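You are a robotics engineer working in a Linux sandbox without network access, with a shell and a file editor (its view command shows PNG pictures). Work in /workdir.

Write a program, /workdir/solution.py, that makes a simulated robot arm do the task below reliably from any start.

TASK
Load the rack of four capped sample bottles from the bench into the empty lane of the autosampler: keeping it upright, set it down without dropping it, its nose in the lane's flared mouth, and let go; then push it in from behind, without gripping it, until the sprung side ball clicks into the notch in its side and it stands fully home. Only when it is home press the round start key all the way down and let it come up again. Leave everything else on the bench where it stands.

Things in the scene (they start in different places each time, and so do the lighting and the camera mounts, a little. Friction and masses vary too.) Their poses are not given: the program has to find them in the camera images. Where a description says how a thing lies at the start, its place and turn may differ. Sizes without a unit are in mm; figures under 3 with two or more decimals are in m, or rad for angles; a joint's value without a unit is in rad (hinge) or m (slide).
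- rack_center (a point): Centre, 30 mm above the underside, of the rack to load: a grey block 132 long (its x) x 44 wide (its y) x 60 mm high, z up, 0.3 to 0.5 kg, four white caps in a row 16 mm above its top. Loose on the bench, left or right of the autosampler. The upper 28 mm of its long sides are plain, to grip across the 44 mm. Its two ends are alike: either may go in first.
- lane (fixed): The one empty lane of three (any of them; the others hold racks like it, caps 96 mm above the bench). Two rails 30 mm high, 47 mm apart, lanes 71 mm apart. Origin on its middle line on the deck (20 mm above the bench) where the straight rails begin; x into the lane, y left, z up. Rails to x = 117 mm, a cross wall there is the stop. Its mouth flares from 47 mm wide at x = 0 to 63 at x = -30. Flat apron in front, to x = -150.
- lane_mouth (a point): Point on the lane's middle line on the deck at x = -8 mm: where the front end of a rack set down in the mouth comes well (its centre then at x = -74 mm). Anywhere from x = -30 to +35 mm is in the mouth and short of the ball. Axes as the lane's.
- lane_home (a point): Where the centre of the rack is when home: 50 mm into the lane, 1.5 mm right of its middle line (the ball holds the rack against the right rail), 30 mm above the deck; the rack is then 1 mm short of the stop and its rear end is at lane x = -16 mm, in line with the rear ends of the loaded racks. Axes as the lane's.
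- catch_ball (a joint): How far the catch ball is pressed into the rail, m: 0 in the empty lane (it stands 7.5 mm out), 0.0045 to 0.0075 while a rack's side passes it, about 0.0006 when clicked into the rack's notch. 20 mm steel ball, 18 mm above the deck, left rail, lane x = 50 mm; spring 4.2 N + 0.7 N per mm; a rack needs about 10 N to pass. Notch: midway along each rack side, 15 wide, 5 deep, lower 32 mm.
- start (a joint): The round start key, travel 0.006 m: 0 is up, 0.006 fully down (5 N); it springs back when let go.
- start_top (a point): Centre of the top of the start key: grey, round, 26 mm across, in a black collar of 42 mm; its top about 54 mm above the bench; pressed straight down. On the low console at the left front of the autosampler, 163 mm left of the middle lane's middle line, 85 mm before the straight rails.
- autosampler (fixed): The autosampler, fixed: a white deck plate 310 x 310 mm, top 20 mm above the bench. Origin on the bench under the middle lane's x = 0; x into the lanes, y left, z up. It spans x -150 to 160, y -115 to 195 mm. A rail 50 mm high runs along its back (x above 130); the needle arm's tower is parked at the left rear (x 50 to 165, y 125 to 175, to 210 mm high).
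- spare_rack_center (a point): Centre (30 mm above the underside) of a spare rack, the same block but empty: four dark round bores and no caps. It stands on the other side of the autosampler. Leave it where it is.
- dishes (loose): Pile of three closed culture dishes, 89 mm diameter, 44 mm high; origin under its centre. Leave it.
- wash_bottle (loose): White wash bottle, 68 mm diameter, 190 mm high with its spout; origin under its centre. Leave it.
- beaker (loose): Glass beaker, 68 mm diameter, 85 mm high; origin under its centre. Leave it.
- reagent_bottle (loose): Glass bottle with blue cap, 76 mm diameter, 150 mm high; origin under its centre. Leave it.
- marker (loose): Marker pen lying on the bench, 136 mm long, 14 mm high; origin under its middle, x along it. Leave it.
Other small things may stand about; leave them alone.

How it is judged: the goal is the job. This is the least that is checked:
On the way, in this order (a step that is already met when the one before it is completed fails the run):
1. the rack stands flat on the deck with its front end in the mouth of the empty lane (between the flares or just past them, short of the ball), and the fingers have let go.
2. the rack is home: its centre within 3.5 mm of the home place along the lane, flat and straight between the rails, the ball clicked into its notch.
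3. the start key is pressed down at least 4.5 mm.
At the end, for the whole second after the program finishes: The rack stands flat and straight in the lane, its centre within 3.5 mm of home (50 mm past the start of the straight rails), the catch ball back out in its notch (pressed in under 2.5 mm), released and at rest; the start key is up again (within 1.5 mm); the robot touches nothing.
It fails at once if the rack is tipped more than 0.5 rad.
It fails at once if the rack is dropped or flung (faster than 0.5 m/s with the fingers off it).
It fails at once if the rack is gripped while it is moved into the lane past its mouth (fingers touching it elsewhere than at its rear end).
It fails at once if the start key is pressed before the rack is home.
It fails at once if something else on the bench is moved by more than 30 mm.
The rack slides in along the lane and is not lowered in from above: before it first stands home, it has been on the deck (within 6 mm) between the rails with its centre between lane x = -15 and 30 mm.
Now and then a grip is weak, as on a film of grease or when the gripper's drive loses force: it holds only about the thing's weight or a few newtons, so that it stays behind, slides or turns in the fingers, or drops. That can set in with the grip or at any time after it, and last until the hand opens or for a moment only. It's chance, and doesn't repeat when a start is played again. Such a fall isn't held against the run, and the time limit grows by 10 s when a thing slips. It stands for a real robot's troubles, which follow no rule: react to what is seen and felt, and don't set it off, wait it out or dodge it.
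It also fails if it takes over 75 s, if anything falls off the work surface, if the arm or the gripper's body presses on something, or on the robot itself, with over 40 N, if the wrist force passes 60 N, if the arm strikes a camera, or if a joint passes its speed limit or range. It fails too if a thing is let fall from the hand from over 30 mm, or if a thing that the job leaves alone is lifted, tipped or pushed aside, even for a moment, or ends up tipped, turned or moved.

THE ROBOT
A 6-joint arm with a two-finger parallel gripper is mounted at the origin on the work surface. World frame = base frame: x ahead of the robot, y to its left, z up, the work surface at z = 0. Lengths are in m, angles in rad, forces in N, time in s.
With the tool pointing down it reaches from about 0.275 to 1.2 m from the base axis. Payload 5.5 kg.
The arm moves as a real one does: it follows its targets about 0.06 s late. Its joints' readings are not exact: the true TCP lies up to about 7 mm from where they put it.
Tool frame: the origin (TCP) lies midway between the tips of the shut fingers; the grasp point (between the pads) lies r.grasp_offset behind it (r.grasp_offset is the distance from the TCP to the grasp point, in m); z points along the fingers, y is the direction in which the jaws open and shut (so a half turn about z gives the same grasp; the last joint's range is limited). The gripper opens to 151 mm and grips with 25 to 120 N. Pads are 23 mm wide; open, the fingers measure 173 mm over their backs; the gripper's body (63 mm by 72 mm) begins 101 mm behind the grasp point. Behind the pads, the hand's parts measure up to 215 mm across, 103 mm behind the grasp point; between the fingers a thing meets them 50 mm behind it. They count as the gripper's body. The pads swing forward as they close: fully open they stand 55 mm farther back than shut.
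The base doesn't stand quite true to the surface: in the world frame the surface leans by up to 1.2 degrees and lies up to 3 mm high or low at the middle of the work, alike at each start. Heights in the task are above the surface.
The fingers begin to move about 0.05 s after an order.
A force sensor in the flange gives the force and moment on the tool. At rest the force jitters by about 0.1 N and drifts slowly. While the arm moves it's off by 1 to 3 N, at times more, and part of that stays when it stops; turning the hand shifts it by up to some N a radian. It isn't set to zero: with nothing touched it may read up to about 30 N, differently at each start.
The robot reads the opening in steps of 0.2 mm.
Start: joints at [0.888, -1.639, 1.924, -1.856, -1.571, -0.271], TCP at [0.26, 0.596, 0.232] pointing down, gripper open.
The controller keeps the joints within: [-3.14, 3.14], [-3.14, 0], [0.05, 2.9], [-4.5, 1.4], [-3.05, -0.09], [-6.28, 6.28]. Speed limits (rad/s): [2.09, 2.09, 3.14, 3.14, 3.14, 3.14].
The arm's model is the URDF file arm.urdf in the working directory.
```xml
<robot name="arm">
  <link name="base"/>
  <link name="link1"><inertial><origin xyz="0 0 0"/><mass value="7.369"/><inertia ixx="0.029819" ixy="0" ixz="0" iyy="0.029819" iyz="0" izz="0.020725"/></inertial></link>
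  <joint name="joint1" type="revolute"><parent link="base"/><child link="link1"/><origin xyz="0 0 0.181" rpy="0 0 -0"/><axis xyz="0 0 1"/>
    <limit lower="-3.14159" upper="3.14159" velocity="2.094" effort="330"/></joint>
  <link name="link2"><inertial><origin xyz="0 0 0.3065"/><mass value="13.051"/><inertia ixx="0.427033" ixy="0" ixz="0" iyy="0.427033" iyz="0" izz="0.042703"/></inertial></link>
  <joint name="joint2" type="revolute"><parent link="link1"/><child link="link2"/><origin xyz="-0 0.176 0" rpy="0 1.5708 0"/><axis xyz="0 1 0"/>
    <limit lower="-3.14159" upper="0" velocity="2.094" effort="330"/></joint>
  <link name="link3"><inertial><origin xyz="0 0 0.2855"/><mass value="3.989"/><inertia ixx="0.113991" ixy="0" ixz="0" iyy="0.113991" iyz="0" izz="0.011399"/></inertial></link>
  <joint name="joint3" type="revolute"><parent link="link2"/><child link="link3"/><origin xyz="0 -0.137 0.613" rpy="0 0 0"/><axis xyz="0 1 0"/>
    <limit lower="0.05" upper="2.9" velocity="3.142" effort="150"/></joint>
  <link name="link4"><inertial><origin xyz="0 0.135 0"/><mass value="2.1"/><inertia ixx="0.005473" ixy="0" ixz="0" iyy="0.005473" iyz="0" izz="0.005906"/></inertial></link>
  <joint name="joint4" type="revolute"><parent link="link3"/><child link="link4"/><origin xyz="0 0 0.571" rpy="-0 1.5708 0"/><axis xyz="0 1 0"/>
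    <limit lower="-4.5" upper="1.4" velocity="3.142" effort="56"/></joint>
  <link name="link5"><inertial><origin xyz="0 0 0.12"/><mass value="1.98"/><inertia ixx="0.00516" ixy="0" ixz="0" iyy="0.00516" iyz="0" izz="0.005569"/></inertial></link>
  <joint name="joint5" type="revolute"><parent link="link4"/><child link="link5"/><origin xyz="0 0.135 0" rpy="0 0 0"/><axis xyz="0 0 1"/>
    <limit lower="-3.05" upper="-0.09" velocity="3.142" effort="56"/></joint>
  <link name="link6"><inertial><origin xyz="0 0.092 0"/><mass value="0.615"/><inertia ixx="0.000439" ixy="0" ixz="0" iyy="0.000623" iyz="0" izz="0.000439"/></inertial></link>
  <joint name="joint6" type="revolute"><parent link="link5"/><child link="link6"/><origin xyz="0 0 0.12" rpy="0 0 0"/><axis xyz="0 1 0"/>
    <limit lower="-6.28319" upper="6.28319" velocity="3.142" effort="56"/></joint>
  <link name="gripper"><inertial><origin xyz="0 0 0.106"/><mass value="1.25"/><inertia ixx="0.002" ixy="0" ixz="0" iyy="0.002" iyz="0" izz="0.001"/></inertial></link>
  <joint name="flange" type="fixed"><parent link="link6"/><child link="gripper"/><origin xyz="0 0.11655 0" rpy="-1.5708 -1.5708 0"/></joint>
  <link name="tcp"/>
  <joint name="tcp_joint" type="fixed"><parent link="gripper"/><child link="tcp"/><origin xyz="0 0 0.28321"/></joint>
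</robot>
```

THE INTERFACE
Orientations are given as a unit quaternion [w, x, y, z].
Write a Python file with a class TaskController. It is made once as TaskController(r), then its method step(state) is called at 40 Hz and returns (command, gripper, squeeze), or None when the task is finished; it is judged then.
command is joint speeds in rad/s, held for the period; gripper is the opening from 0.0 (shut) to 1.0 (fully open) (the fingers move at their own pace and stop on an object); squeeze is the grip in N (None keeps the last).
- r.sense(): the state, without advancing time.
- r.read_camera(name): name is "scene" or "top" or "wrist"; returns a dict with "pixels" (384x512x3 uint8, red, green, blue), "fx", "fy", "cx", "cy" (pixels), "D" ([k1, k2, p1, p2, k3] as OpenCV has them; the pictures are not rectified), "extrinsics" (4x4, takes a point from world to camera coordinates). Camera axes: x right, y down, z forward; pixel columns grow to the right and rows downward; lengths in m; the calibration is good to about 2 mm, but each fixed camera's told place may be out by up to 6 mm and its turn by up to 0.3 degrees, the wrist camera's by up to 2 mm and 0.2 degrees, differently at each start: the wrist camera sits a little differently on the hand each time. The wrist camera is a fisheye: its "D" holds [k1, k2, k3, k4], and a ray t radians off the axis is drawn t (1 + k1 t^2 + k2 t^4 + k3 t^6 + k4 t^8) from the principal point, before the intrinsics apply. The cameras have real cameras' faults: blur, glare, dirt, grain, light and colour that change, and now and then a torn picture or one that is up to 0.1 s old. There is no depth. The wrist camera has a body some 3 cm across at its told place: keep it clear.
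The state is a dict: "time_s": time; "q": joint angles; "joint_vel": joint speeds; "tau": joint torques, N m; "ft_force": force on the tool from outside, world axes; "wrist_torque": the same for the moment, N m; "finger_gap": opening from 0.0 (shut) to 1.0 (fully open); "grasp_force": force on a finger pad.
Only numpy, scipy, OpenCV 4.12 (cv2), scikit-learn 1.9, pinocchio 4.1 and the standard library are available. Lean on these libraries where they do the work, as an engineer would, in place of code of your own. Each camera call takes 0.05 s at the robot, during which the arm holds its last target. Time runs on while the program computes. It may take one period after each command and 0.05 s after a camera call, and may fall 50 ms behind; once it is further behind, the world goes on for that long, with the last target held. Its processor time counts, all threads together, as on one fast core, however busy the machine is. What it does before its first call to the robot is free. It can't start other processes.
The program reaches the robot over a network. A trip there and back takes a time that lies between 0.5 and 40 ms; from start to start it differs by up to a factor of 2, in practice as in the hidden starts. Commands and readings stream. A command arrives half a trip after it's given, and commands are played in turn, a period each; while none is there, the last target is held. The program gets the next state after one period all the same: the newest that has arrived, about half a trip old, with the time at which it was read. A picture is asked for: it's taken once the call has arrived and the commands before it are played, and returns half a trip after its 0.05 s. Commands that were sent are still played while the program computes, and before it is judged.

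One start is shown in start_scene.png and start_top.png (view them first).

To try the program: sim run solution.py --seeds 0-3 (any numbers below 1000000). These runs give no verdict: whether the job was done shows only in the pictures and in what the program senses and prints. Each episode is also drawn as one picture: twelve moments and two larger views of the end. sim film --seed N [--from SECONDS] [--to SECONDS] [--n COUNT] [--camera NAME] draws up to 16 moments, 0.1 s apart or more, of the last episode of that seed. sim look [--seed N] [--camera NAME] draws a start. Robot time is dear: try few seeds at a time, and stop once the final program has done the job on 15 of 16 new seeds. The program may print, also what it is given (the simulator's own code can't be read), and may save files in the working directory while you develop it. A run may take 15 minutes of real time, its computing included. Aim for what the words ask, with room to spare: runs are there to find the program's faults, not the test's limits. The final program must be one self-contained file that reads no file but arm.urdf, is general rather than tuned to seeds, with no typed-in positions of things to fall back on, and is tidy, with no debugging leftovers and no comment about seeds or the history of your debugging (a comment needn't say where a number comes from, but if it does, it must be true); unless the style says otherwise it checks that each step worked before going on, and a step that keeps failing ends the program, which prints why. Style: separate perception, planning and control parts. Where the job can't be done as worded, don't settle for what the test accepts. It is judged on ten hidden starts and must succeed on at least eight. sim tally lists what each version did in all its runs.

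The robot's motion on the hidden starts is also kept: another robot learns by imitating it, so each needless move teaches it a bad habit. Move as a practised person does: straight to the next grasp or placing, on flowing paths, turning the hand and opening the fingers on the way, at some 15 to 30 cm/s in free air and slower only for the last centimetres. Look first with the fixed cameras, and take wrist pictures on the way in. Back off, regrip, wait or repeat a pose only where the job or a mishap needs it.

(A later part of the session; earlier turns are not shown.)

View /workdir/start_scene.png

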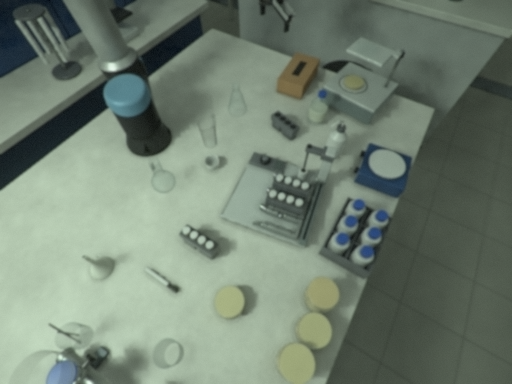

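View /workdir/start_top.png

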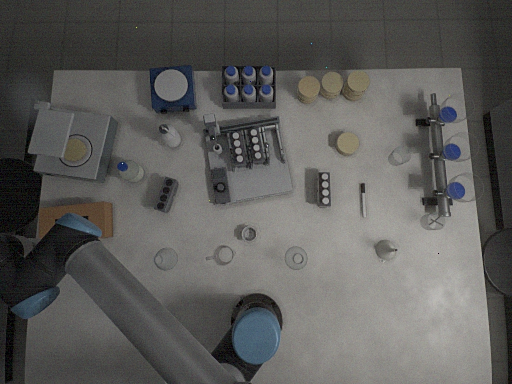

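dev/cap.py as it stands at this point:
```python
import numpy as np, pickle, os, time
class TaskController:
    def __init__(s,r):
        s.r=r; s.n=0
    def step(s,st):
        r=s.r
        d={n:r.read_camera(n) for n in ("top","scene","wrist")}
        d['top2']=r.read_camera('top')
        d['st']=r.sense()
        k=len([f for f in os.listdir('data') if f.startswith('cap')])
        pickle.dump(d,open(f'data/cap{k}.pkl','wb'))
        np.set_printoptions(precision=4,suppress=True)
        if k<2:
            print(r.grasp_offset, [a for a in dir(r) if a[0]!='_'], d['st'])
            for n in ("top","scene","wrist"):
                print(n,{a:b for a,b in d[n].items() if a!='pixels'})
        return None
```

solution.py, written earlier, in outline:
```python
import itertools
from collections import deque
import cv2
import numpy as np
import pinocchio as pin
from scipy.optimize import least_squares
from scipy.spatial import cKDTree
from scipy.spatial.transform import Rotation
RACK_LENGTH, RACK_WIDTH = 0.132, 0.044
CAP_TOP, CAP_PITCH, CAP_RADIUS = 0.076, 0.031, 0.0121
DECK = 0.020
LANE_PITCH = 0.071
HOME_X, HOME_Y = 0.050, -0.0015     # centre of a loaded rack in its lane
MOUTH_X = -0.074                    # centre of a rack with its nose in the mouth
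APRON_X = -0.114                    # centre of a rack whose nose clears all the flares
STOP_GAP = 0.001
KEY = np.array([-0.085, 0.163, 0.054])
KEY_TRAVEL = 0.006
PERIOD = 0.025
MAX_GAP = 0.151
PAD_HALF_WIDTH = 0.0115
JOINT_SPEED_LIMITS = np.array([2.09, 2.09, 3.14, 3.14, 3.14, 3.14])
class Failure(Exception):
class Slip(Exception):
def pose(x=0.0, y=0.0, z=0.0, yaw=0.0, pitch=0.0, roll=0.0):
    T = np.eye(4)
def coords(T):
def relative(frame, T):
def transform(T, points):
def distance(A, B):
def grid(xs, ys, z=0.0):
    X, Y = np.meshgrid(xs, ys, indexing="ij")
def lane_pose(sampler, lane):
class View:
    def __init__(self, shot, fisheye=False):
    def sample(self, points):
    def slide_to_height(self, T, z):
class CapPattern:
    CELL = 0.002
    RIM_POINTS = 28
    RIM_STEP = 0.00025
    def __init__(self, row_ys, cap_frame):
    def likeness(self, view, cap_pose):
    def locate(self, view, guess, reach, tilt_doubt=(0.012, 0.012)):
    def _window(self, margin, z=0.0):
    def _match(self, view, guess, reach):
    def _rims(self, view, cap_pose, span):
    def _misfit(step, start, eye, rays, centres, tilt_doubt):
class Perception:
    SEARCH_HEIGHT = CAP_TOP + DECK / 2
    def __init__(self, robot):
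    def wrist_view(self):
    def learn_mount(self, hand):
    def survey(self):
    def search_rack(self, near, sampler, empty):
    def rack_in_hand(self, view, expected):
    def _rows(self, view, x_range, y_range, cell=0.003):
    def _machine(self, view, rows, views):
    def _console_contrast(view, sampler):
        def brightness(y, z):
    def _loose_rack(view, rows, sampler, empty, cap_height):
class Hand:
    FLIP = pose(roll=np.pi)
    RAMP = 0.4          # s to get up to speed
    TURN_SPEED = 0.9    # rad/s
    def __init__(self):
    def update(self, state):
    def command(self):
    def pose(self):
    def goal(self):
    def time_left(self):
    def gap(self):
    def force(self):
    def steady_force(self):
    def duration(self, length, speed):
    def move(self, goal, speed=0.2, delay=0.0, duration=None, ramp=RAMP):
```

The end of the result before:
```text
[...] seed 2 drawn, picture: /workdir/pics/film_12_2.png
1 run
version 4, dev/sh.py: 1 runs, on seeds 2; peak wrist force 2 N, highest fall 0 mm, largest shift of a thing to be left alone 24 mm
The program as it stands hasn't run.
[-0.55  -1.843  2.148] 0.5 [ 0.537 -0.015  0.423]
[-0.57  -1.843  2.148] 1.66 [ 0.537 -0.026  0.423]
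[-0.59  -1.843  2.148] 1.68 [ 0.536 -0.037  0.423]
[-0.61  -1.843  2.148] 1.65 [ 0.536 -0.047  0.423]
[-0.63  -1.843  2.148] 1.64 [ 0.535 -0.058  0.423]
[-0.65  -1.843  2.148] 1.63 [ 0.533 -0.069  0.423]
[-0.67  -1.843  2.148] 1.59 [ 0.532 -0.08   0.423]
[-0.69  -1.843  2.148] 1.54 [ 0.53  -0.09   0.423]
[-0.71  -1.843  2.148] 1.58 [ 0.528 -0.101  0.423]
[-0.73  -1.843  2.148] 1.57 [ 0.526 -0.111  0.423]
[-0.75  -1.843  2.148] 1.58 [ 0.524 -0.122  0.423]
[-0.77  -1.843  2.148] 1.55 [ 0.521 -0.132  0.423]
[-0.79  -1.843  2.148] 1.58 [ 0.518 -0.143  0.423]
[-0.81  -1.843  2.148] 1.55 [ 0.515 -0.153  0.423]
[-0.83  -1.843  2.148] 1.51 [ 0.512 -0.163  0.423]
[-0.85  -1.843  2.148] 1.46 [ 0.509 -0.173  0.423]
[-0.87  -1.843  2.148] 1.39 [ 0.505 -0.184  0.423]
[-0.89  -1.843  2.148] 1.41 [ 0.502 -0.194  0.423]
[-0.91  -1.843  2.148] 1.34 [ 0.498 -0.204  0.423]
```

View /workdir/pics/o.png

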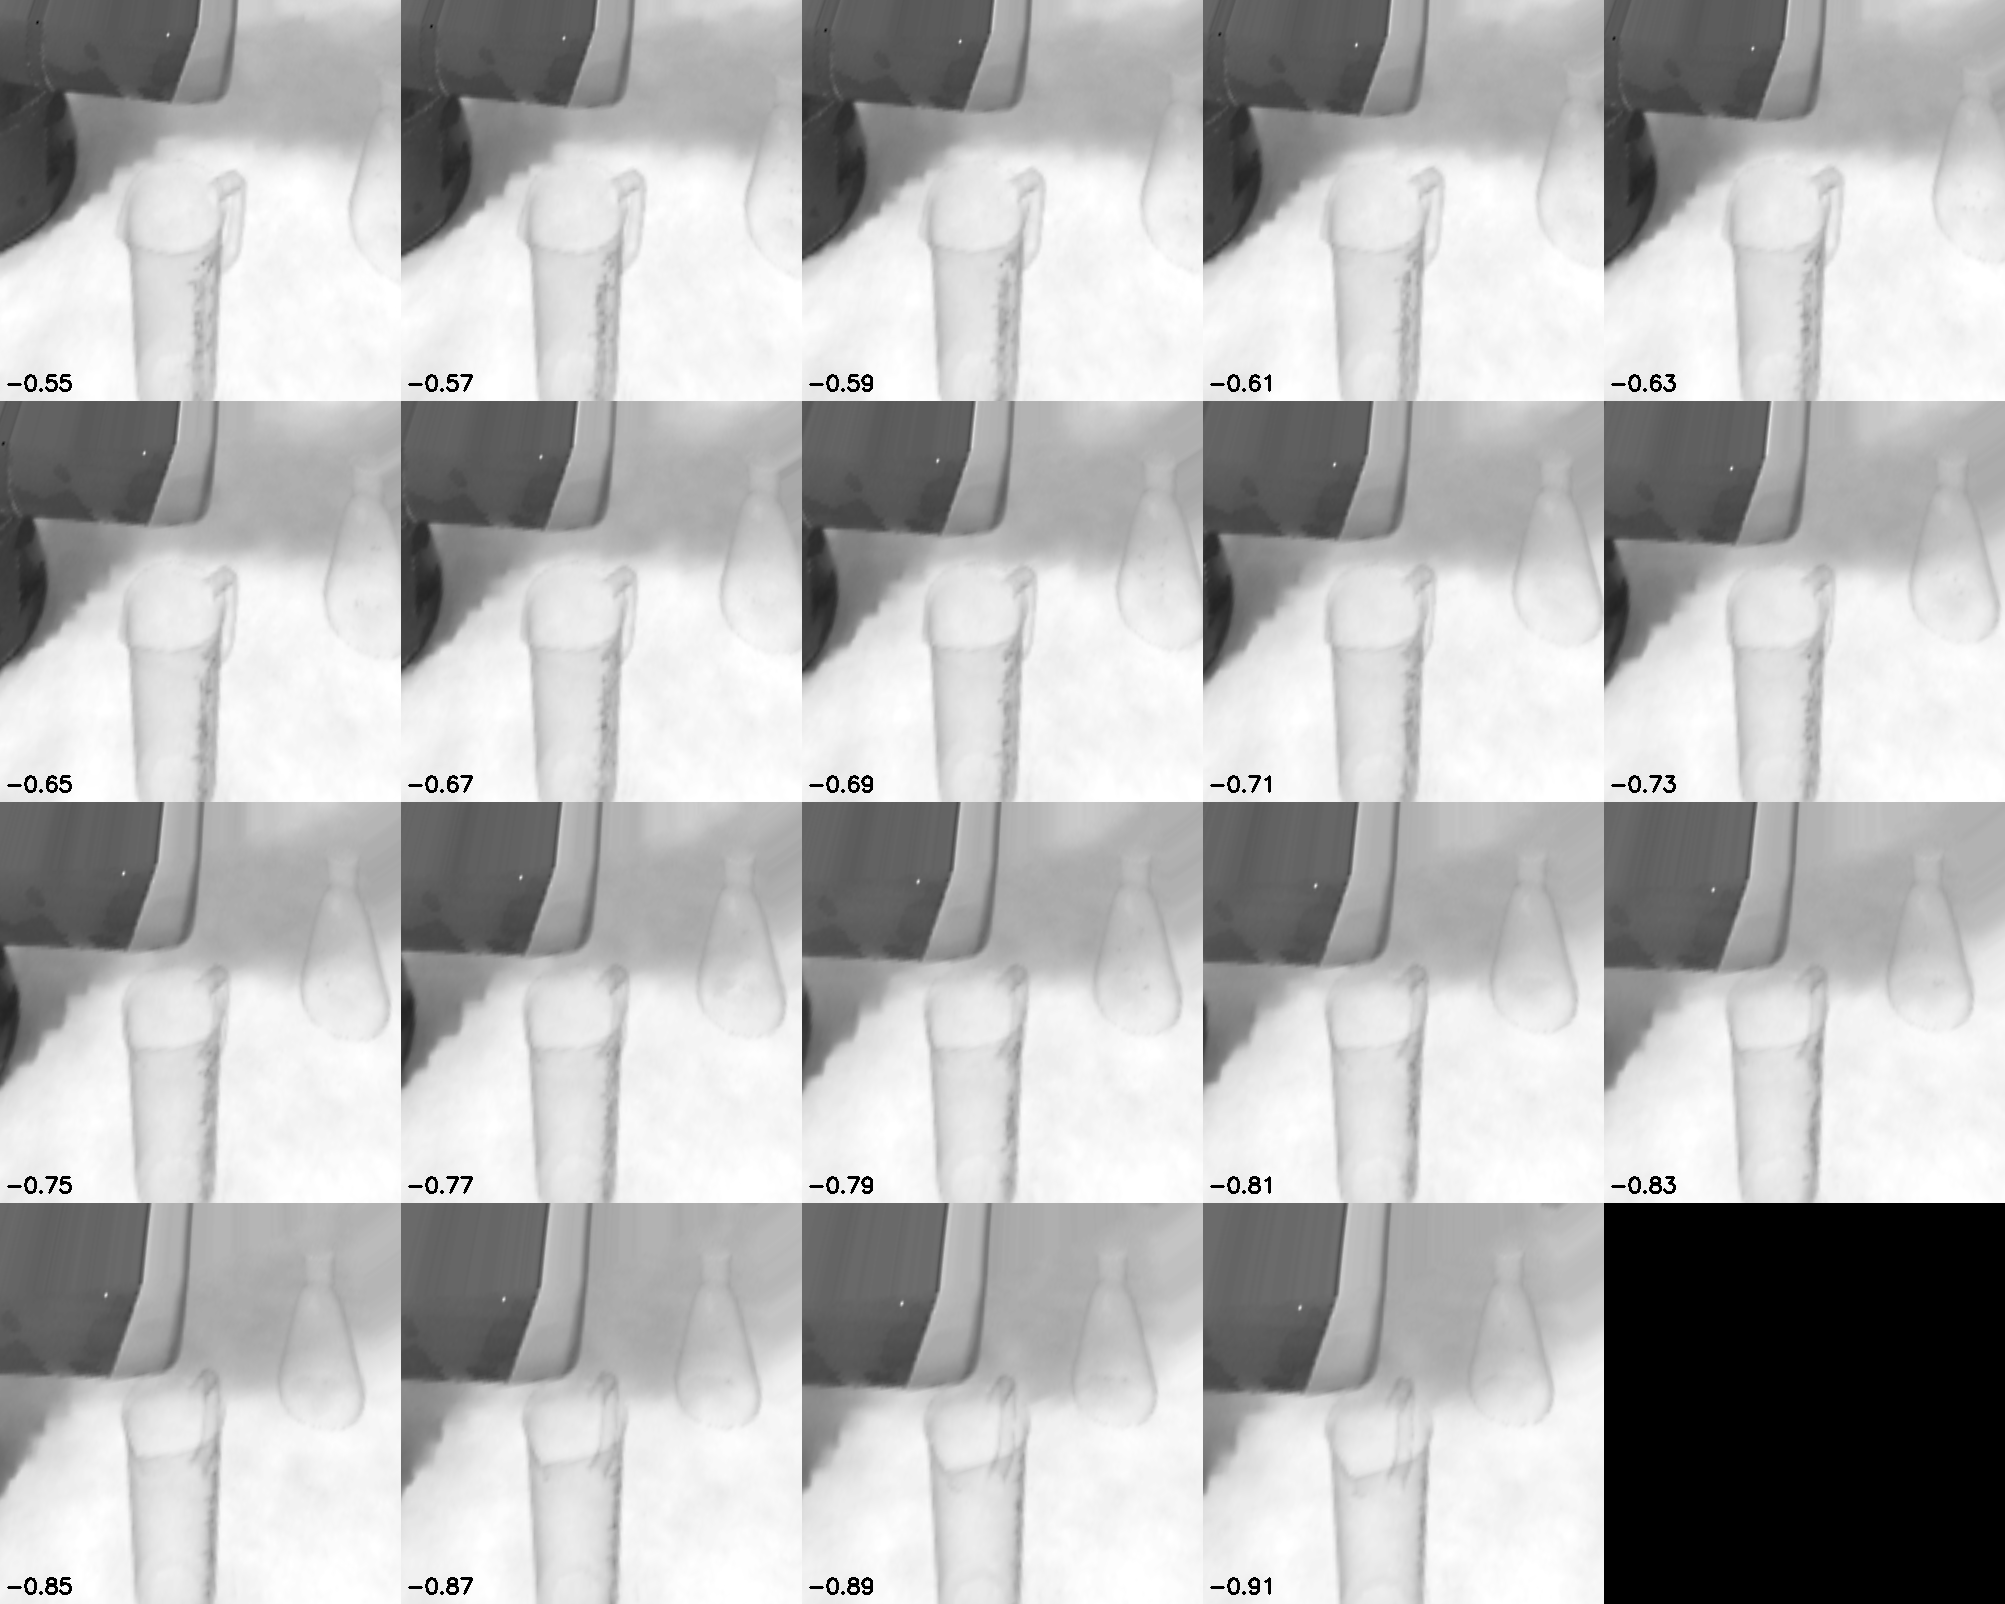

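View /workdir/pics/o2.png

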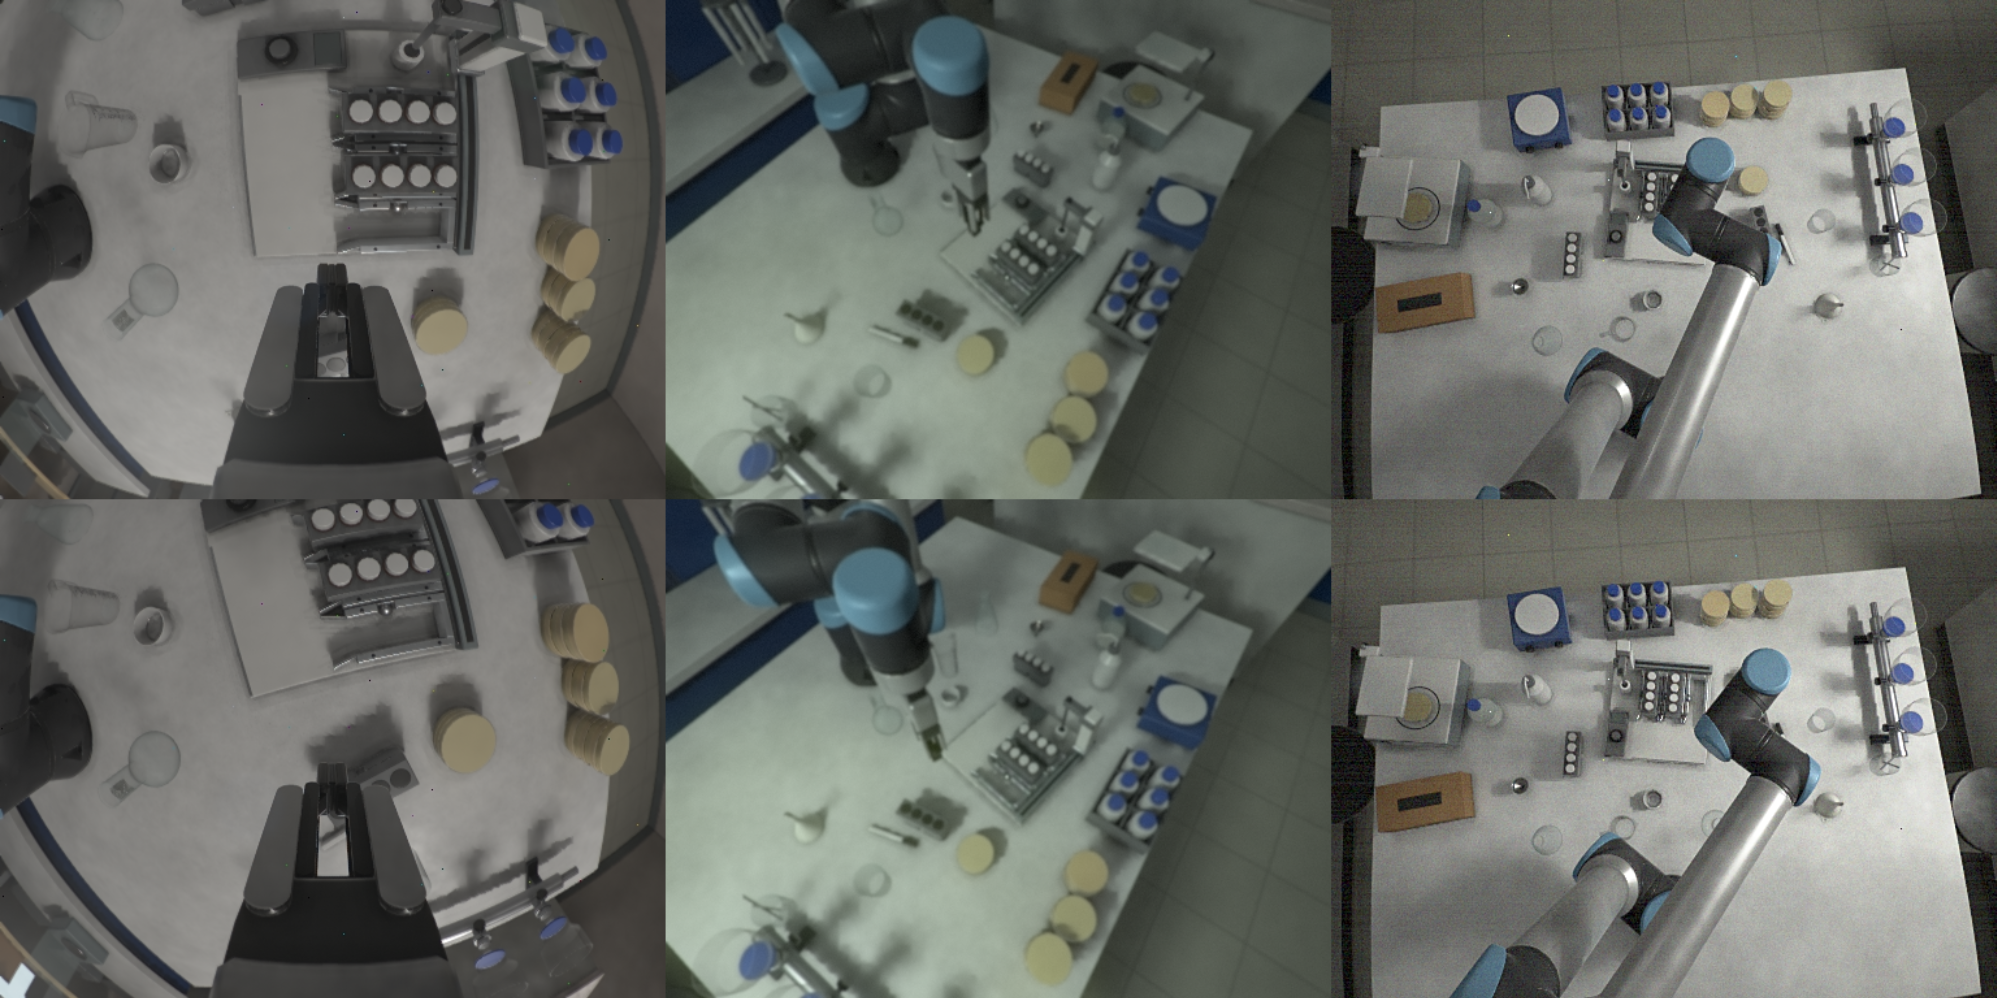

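```bash
cd /workdir; sim run dev/cap.py --seeds 10-37 | tail -1; cat > dev/t5.py <<'E'
import sys;sys.path.insert(0,'.')
from solution import *;import pickle,glob
np.set_printoptions(precision=3,suppress=True,linewidth=150)
class R:
    def read_camera(s,n): return s.d[n]
r=R();P=Perception(r);n=np.array([np.sin(.78),np.cos(.78)]);ims=[]
for f in sorted(glob.glob('data/cap*.pkl')):
    r.d=pickle.load(open(f,'rb'));o=P.survey()
    im=View(r.d['top']).sample(grid(np.arange(.8,.15,-.003),np.arange(.55,-.55,-.003),.05));ims.append(np.clip(im/np.percentile(im,99)*255,0,255).astype(np.uint8))
    if o is None: print(f,None);continue
    a,b,e=o;c=coords(a);d=.174-n@c[:2];s=''
    if d>0: s='d %.3f side L %.3f end L %.3f'%(d,d/(n@a[:2,0]),d/(n@a[:2,1]))
    print(f[5:],c[[0,1,3]],coords(b)[[0,1,3]],e,coords(relative(b,a))[[0,1,3]],s)
cv2.imwrite('pics/o.png',np.vstack([np.hstack(ims[i:i+6]) for i in range(0,36,6)]))
E
python3 dev/t5.py
```

View /workdir/pics/o.png

```text
28 run
cap0.pkl [ 0.414 -0.26  -0.363] [ 0.555 -0.057  0.032] 1 [-0.148 -0.199 -0.394] d 0.068 side L 0.168 end L 0.075
cap1.pkl [ 0.469  0.257 -0.133] [ 0.572 -0.048 -0.158] -1 [-0.151  0.285  0.026] 
cap10.pkl [ 0.462 -0.413 -0.204] [ 0.549 -0.034 -0.183] 1 [-0.017 -0.389 -0.021] d 0.143 side L 0.262 end L 0.170
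cap11.pkl [0.501 0.26  0.191] [ 0.606 -0.007 -0.089] 0 [-0.128  0.256  0.28 ] 
cap12.pkl [ 0.469  0.399 -0.261] [ 0.591 -0.051 -0.043] 1 [-0.142  0.444 -0.218] 
cap13.pkl [0.467 0.368 0.332] [ 0.579 -0.044 -0.063] 0 [-0.137  0.405  0.395] 
cap14.pkl [0.375 0.245 0.261] [ 0.595 -0.038  0.14 ] -1 [-0.179  0.311  0.12 ] 
cap15.pkl [0.493 0.298 0.291] [ 0.588 -0.008 -0.183] -1 [-0.149  0.283  0.474] 
cap16.pkl [0.45  0.323 0.   ] [ 0.564 -0.042  0.   ] -1 [-0.115  0.365  0.   ] 
cap17.pkl [ 0.458  0.288 -0.269] [ 0.573 -0.015 -0.176] 1 [-0.166  0.279 -0.093] 
cap18.pkl [ 0.501  0.313 -0.301] [ 0.577  0.002 -0.169] 0 [-0.127  0.293 -0.132] 
cap19.pkl [ 0.483 -0.32  -0.064] [ 0.603 -0.02  -0.172] 1 [-0.066 -0.316  0.108] d 0.061 side L 0.094 end L 0.081
cap2.pkl [ 0.407 -0.344 -0.332] [ 0.592 -0.05  -0.181] -1 [-0.129 -0.322 -0.151] d 0.133 side L 0.306 end L 0.147
cap20.pkl [ 0.474 -0.195 -0.363] [ 0.59  -0.03  -0.149] 1 [-0.09  -0.18  -0.213] 
cap21.pkl [ 0.466  0.303 -0.229] [ 0.57  -0.057  0.064] -1 [-0.081  0.366 -0.293] 
cap22.pkl [ 0.436  0.249 -0.1  ] [ 0.55  -0.069 -0.064] -1 [-0.135  0.31  -0.035] 
cap23.pkl [0.374 0.379 0.096] [ 0.562 -0.032  0.01 ] 0 [-0.183  0.413  0.086] 
cap24.pkl [ 0.401 -0.279  0.301] [ 0.57  -0.052  0.085] 1 [-0.188 -0.213  0.216] d 0.091 side L 0.103 end L 0.193
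cap25.pkl [0.557 0.381 0.128] [ 0.596 -0.051 -0.063] 0 [-0.066  0.429  0.191] 
cap26.pkl [ 0.435  0.301 -0.1  ] [ 0.55  -0.033 -0.087] 1 [-0.143  0.323 -0.013] 
cap27.pkl [ 0.381  0.325 -0.1  ] [ 0.598 -0.001 -0.183] 1 [-0.272  0.281  0.083] 
cap28.pkl [0.39  0.296 0.   ] [ 0.612 -0.062 -0.021] 1 [-0.229  0.354  0.021] 
cap29.pkl [ 0.48  -0.331 -0.237] [ 0.555 -0.04   0.042] 0 [-0.087 -0.288 -0.279] d 0.072 side L 0.139 end L 0.084
cap3.pkl [ 0.377 -0.253 -0.16 ] [0.572 0.008 0.186] 0 [-0.24  -0.22  -0.346] d 0.088 side L 0.152 end L 0.109
cap30.pkl [ 0.449 -0.374  0.064] [ 0.556 -0.019 -0.075] -1 [-0.08  -0.362  0.14 ] d 0.124 side L 0.166 end L 0.187
cap31.pkl [ 0.498  0.382 -0.301] [ 0.574 -0.03  -0.087] 1 [-0.111  0.405 -0.214] 
cap32.pkl [ 0.426  0.346 -0.301] [ 0.549 -0.013  0.074] -1 [-0.096  0.367 -0.375] 
cap33.pkl [0.459 0.223 0.128] [ 0.568 -0.036  0.179] 0 [-0.062  0.274 -0.051] 
cap34.pkl [ 0.478 -0.328  0.291] [ 0.557 -0.044 -0.032] 1 [-0.07  -0.286  0.323] d 0.071 side L 0.081 end L 0.148
cap35.pkl [ 0.414 -0.301  0.   ] [ 0.594 -0.022  0.085] -1 [-0.202 -0.262 -0.085] d 0.096 side L 0.137 end L 0.135
cap4.pkl [ 0.405 -0.244  0.133] [ 0.599 -0.035 -0.167] 0 [-0.156 -0.238  0.299] d 0.062 side L 0.079 end L 0.102
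cap5.pkl [0.436 0.433 0.067] [ 0.594 -0.014 -0.084] -1 [-0.196  0.432  0.151] 
cap6.pkl [0.492 0.361 0.096] [ 0.579 -0.048 -0.043] -1 [-0.105  0.405  0.139] 
cap7.pkl [ 0.52  -0.387 -0.269] [ 0.585 -0.008 -0.095] 1 [-0.029 -0.383 -0.174] d 0.083 side L 0.171 end L 0.096
cap8.pkl [ 0.454 -0.226  0.128] [ 0.564  0.001 -0.133] 0 [-0.078 -0.239  0.261] d 0.015 side L 0.019 end L 0.024
cap9.pkl [0.354 0.292 0.229] [ 0.605 -0.055 -0.148] -1 [-0.3    0.306  0.377]
```

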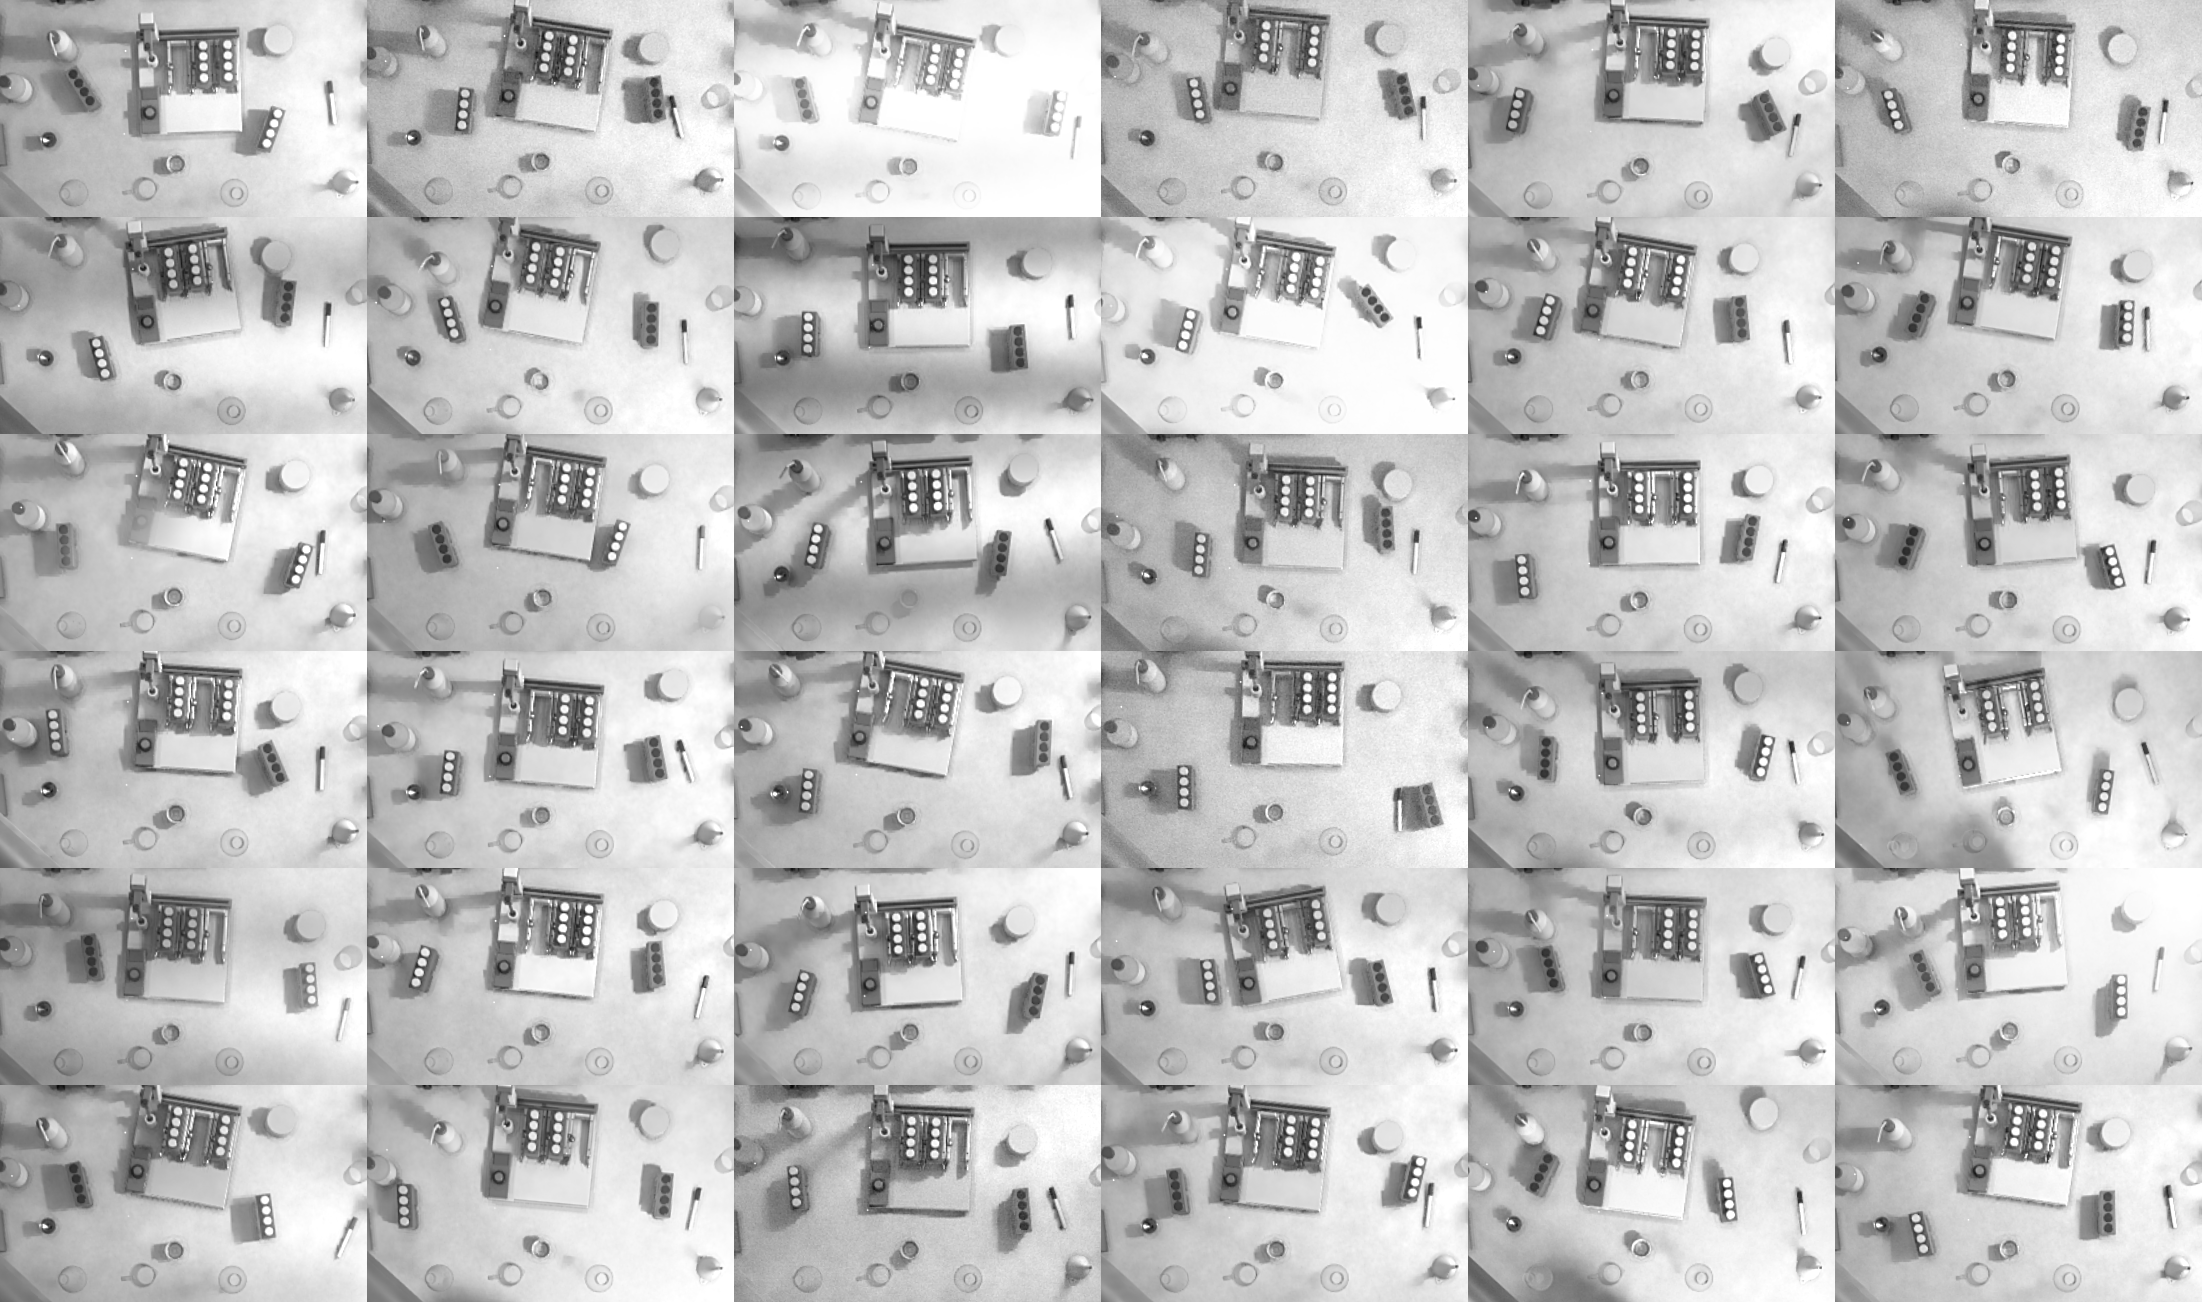

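```bash
cd /workdir; cat > dev/t6.py <<'E'
import sys;sys.path.insert(0,'.')
from solution import *;import pickle,glob
np.set_printoptions(precision=3,suppress=True,linewidth=150)
class R:
    def read_camera(s,n): return s.d[n]
r=R();P=Perception(r);ims=[]
for f in sorted(glob.glob('data/cap*.pkl')):
    r.d=pickle.load(open(f,'rb'));a,b,e=P.survey()
    if a[1,3]<0: continue
    v=View(r.d['top']);px=r.d['top']['pixels'].astype(np.float32);v.gray=(px[...,2]-px[...,0])/(px.sum(2)+30)
    G=grid(np.arange(.4,.72,.002),np.arange(.35,.62,.002),.145);im=cv2.GaussianBlur(v.sample(G),(0,0),5);p=G[np.unravel_index(im.argmax(),im.shape)]
    q=transform(np.linalg.inv(a),p);print(f,coords(a)[[0,1,3]],p[:2],q[:2],np.hypot(*q[:2]).round(3))
log,sh=pickle.load(open('data/sv255.pkl','rb'))
h=Hand();out=[]
for s in sh[1:]:
    if s[0] in('r11','l13','k10'):
        v=View(s[2],True);H=h._tool(s[3]['q'])@h.FLIP
        Z,Y=np.meshgrid(np.arange(.14,-.01,-.0003),np.arange(.09,-.09,-.0003),indexing='ij')
        im=cv2.cvtColor(np.clip(v.sample(transform(H,np.dstack([Z*0+.02,Y,Z])))*1.4,0,255).astype(np.uint8),8)
        for y in range(-80,81,20): cv2.line(im,(int(300-y/.3),0),(int(300-y/.3),500),(0,0,255))
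        for z in range(0,140,20): cv2.line(im,(0,int((140-z)/.3)),(600,int((140-z)/.3)),(0,0,255))
        out.append(im)
cv2.imwrite('pics/o.png',np.hstack(out))
E
python3 dev/t6.py
```

View /workdir/pics/o.png

```text
data/cap1.pkl [ 0.469  0.257 -0.133] [0.614 0.51 ] [0.111 0.269] 0.291
data/cap11.pkl [0.501 0.26  0.191] [0.592 0.484] [0.132 0.203] 0.242
data/cap12.pkl [ 0.469  0.399 -0.261] [0.558 0.506] [0.059 0.127] 0.14
data/cap13.pkl [0.467 0.368 0.332] [0.56 0.51] [0.134 0.104] 0.17
data/cap14.pkl [0.375 0.245 0.261] [0.562 0.514] [0.25  0.212] 0.328
data/cap15.pkl [0.493 0.298 0.291] [0.552 0.468] [0.105 0.146] 0.18
data/cap16.pkl [0.45  0.323 0.   ] [0.546 0.518] [0.096 0.195] 0.217
data/cap17.pkl [ 0.458  0.288 -0.269] [0.526 0.528] [0.002 0.249] 0.249
data/cap18.pkl [ 0.501  0.313 -0.301] [0.57  0.476] [0.017 0.176] 0.177
data/cap21.pkl [ 0.466  0.303 -0.229] [0.542 0.486] [0.033 0.195] 0.198
data/cap22.pkl [ 0.436  0.249 -0.1  ] [0.496 0.482] [0.037 0.237] 0.24
data/cap23.pkl [0.374 0.379 0.096] [0.534 0.502] [0.171 0.107] 0.202
data/cap25.pkl [0.557 0.381 0.128] [0.556 0.492] [0.013 0.11 ] 0.111
data/cap26.pkl [ 0.435  0.301 -0.1  ] [0.54  0.454] [0.089 0.163] 0.185
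data/cap27.pkl [ 0.381  0.325 -0.1  ] [0.556 0.484] [0.158 0.176] 0.237
data/cap28.pkl [0.39  0.296 0.   ] [0.55  0.488] [0.16  0.192] 0.25
data/cap31.pkl [ 0.498  0.382 -0.301] [0.556 0.5  ] [0.02 0.13] 0.131
data/cap32.pkl [ 0.426  0.346 -0.301] [0.534 0.496] [0.059 0.175] 0.185
data/cap33.pkl [0.459 0.223 0.128] [0.492 0.468] [0.064 0.239] 0.247
data/cap5.pkl [0.436 0.433 0.067] [0.544 0.512] [0.113 0.072] 0.134
data/cap6.pkl [0.492 0.361 0.096] [0.598 0.514] [0.12  0.142] 0.186
data/cap9.pkl [0.354 0.292 0.229] [0.52  0.514] [0.212 0.179] 0.278
```

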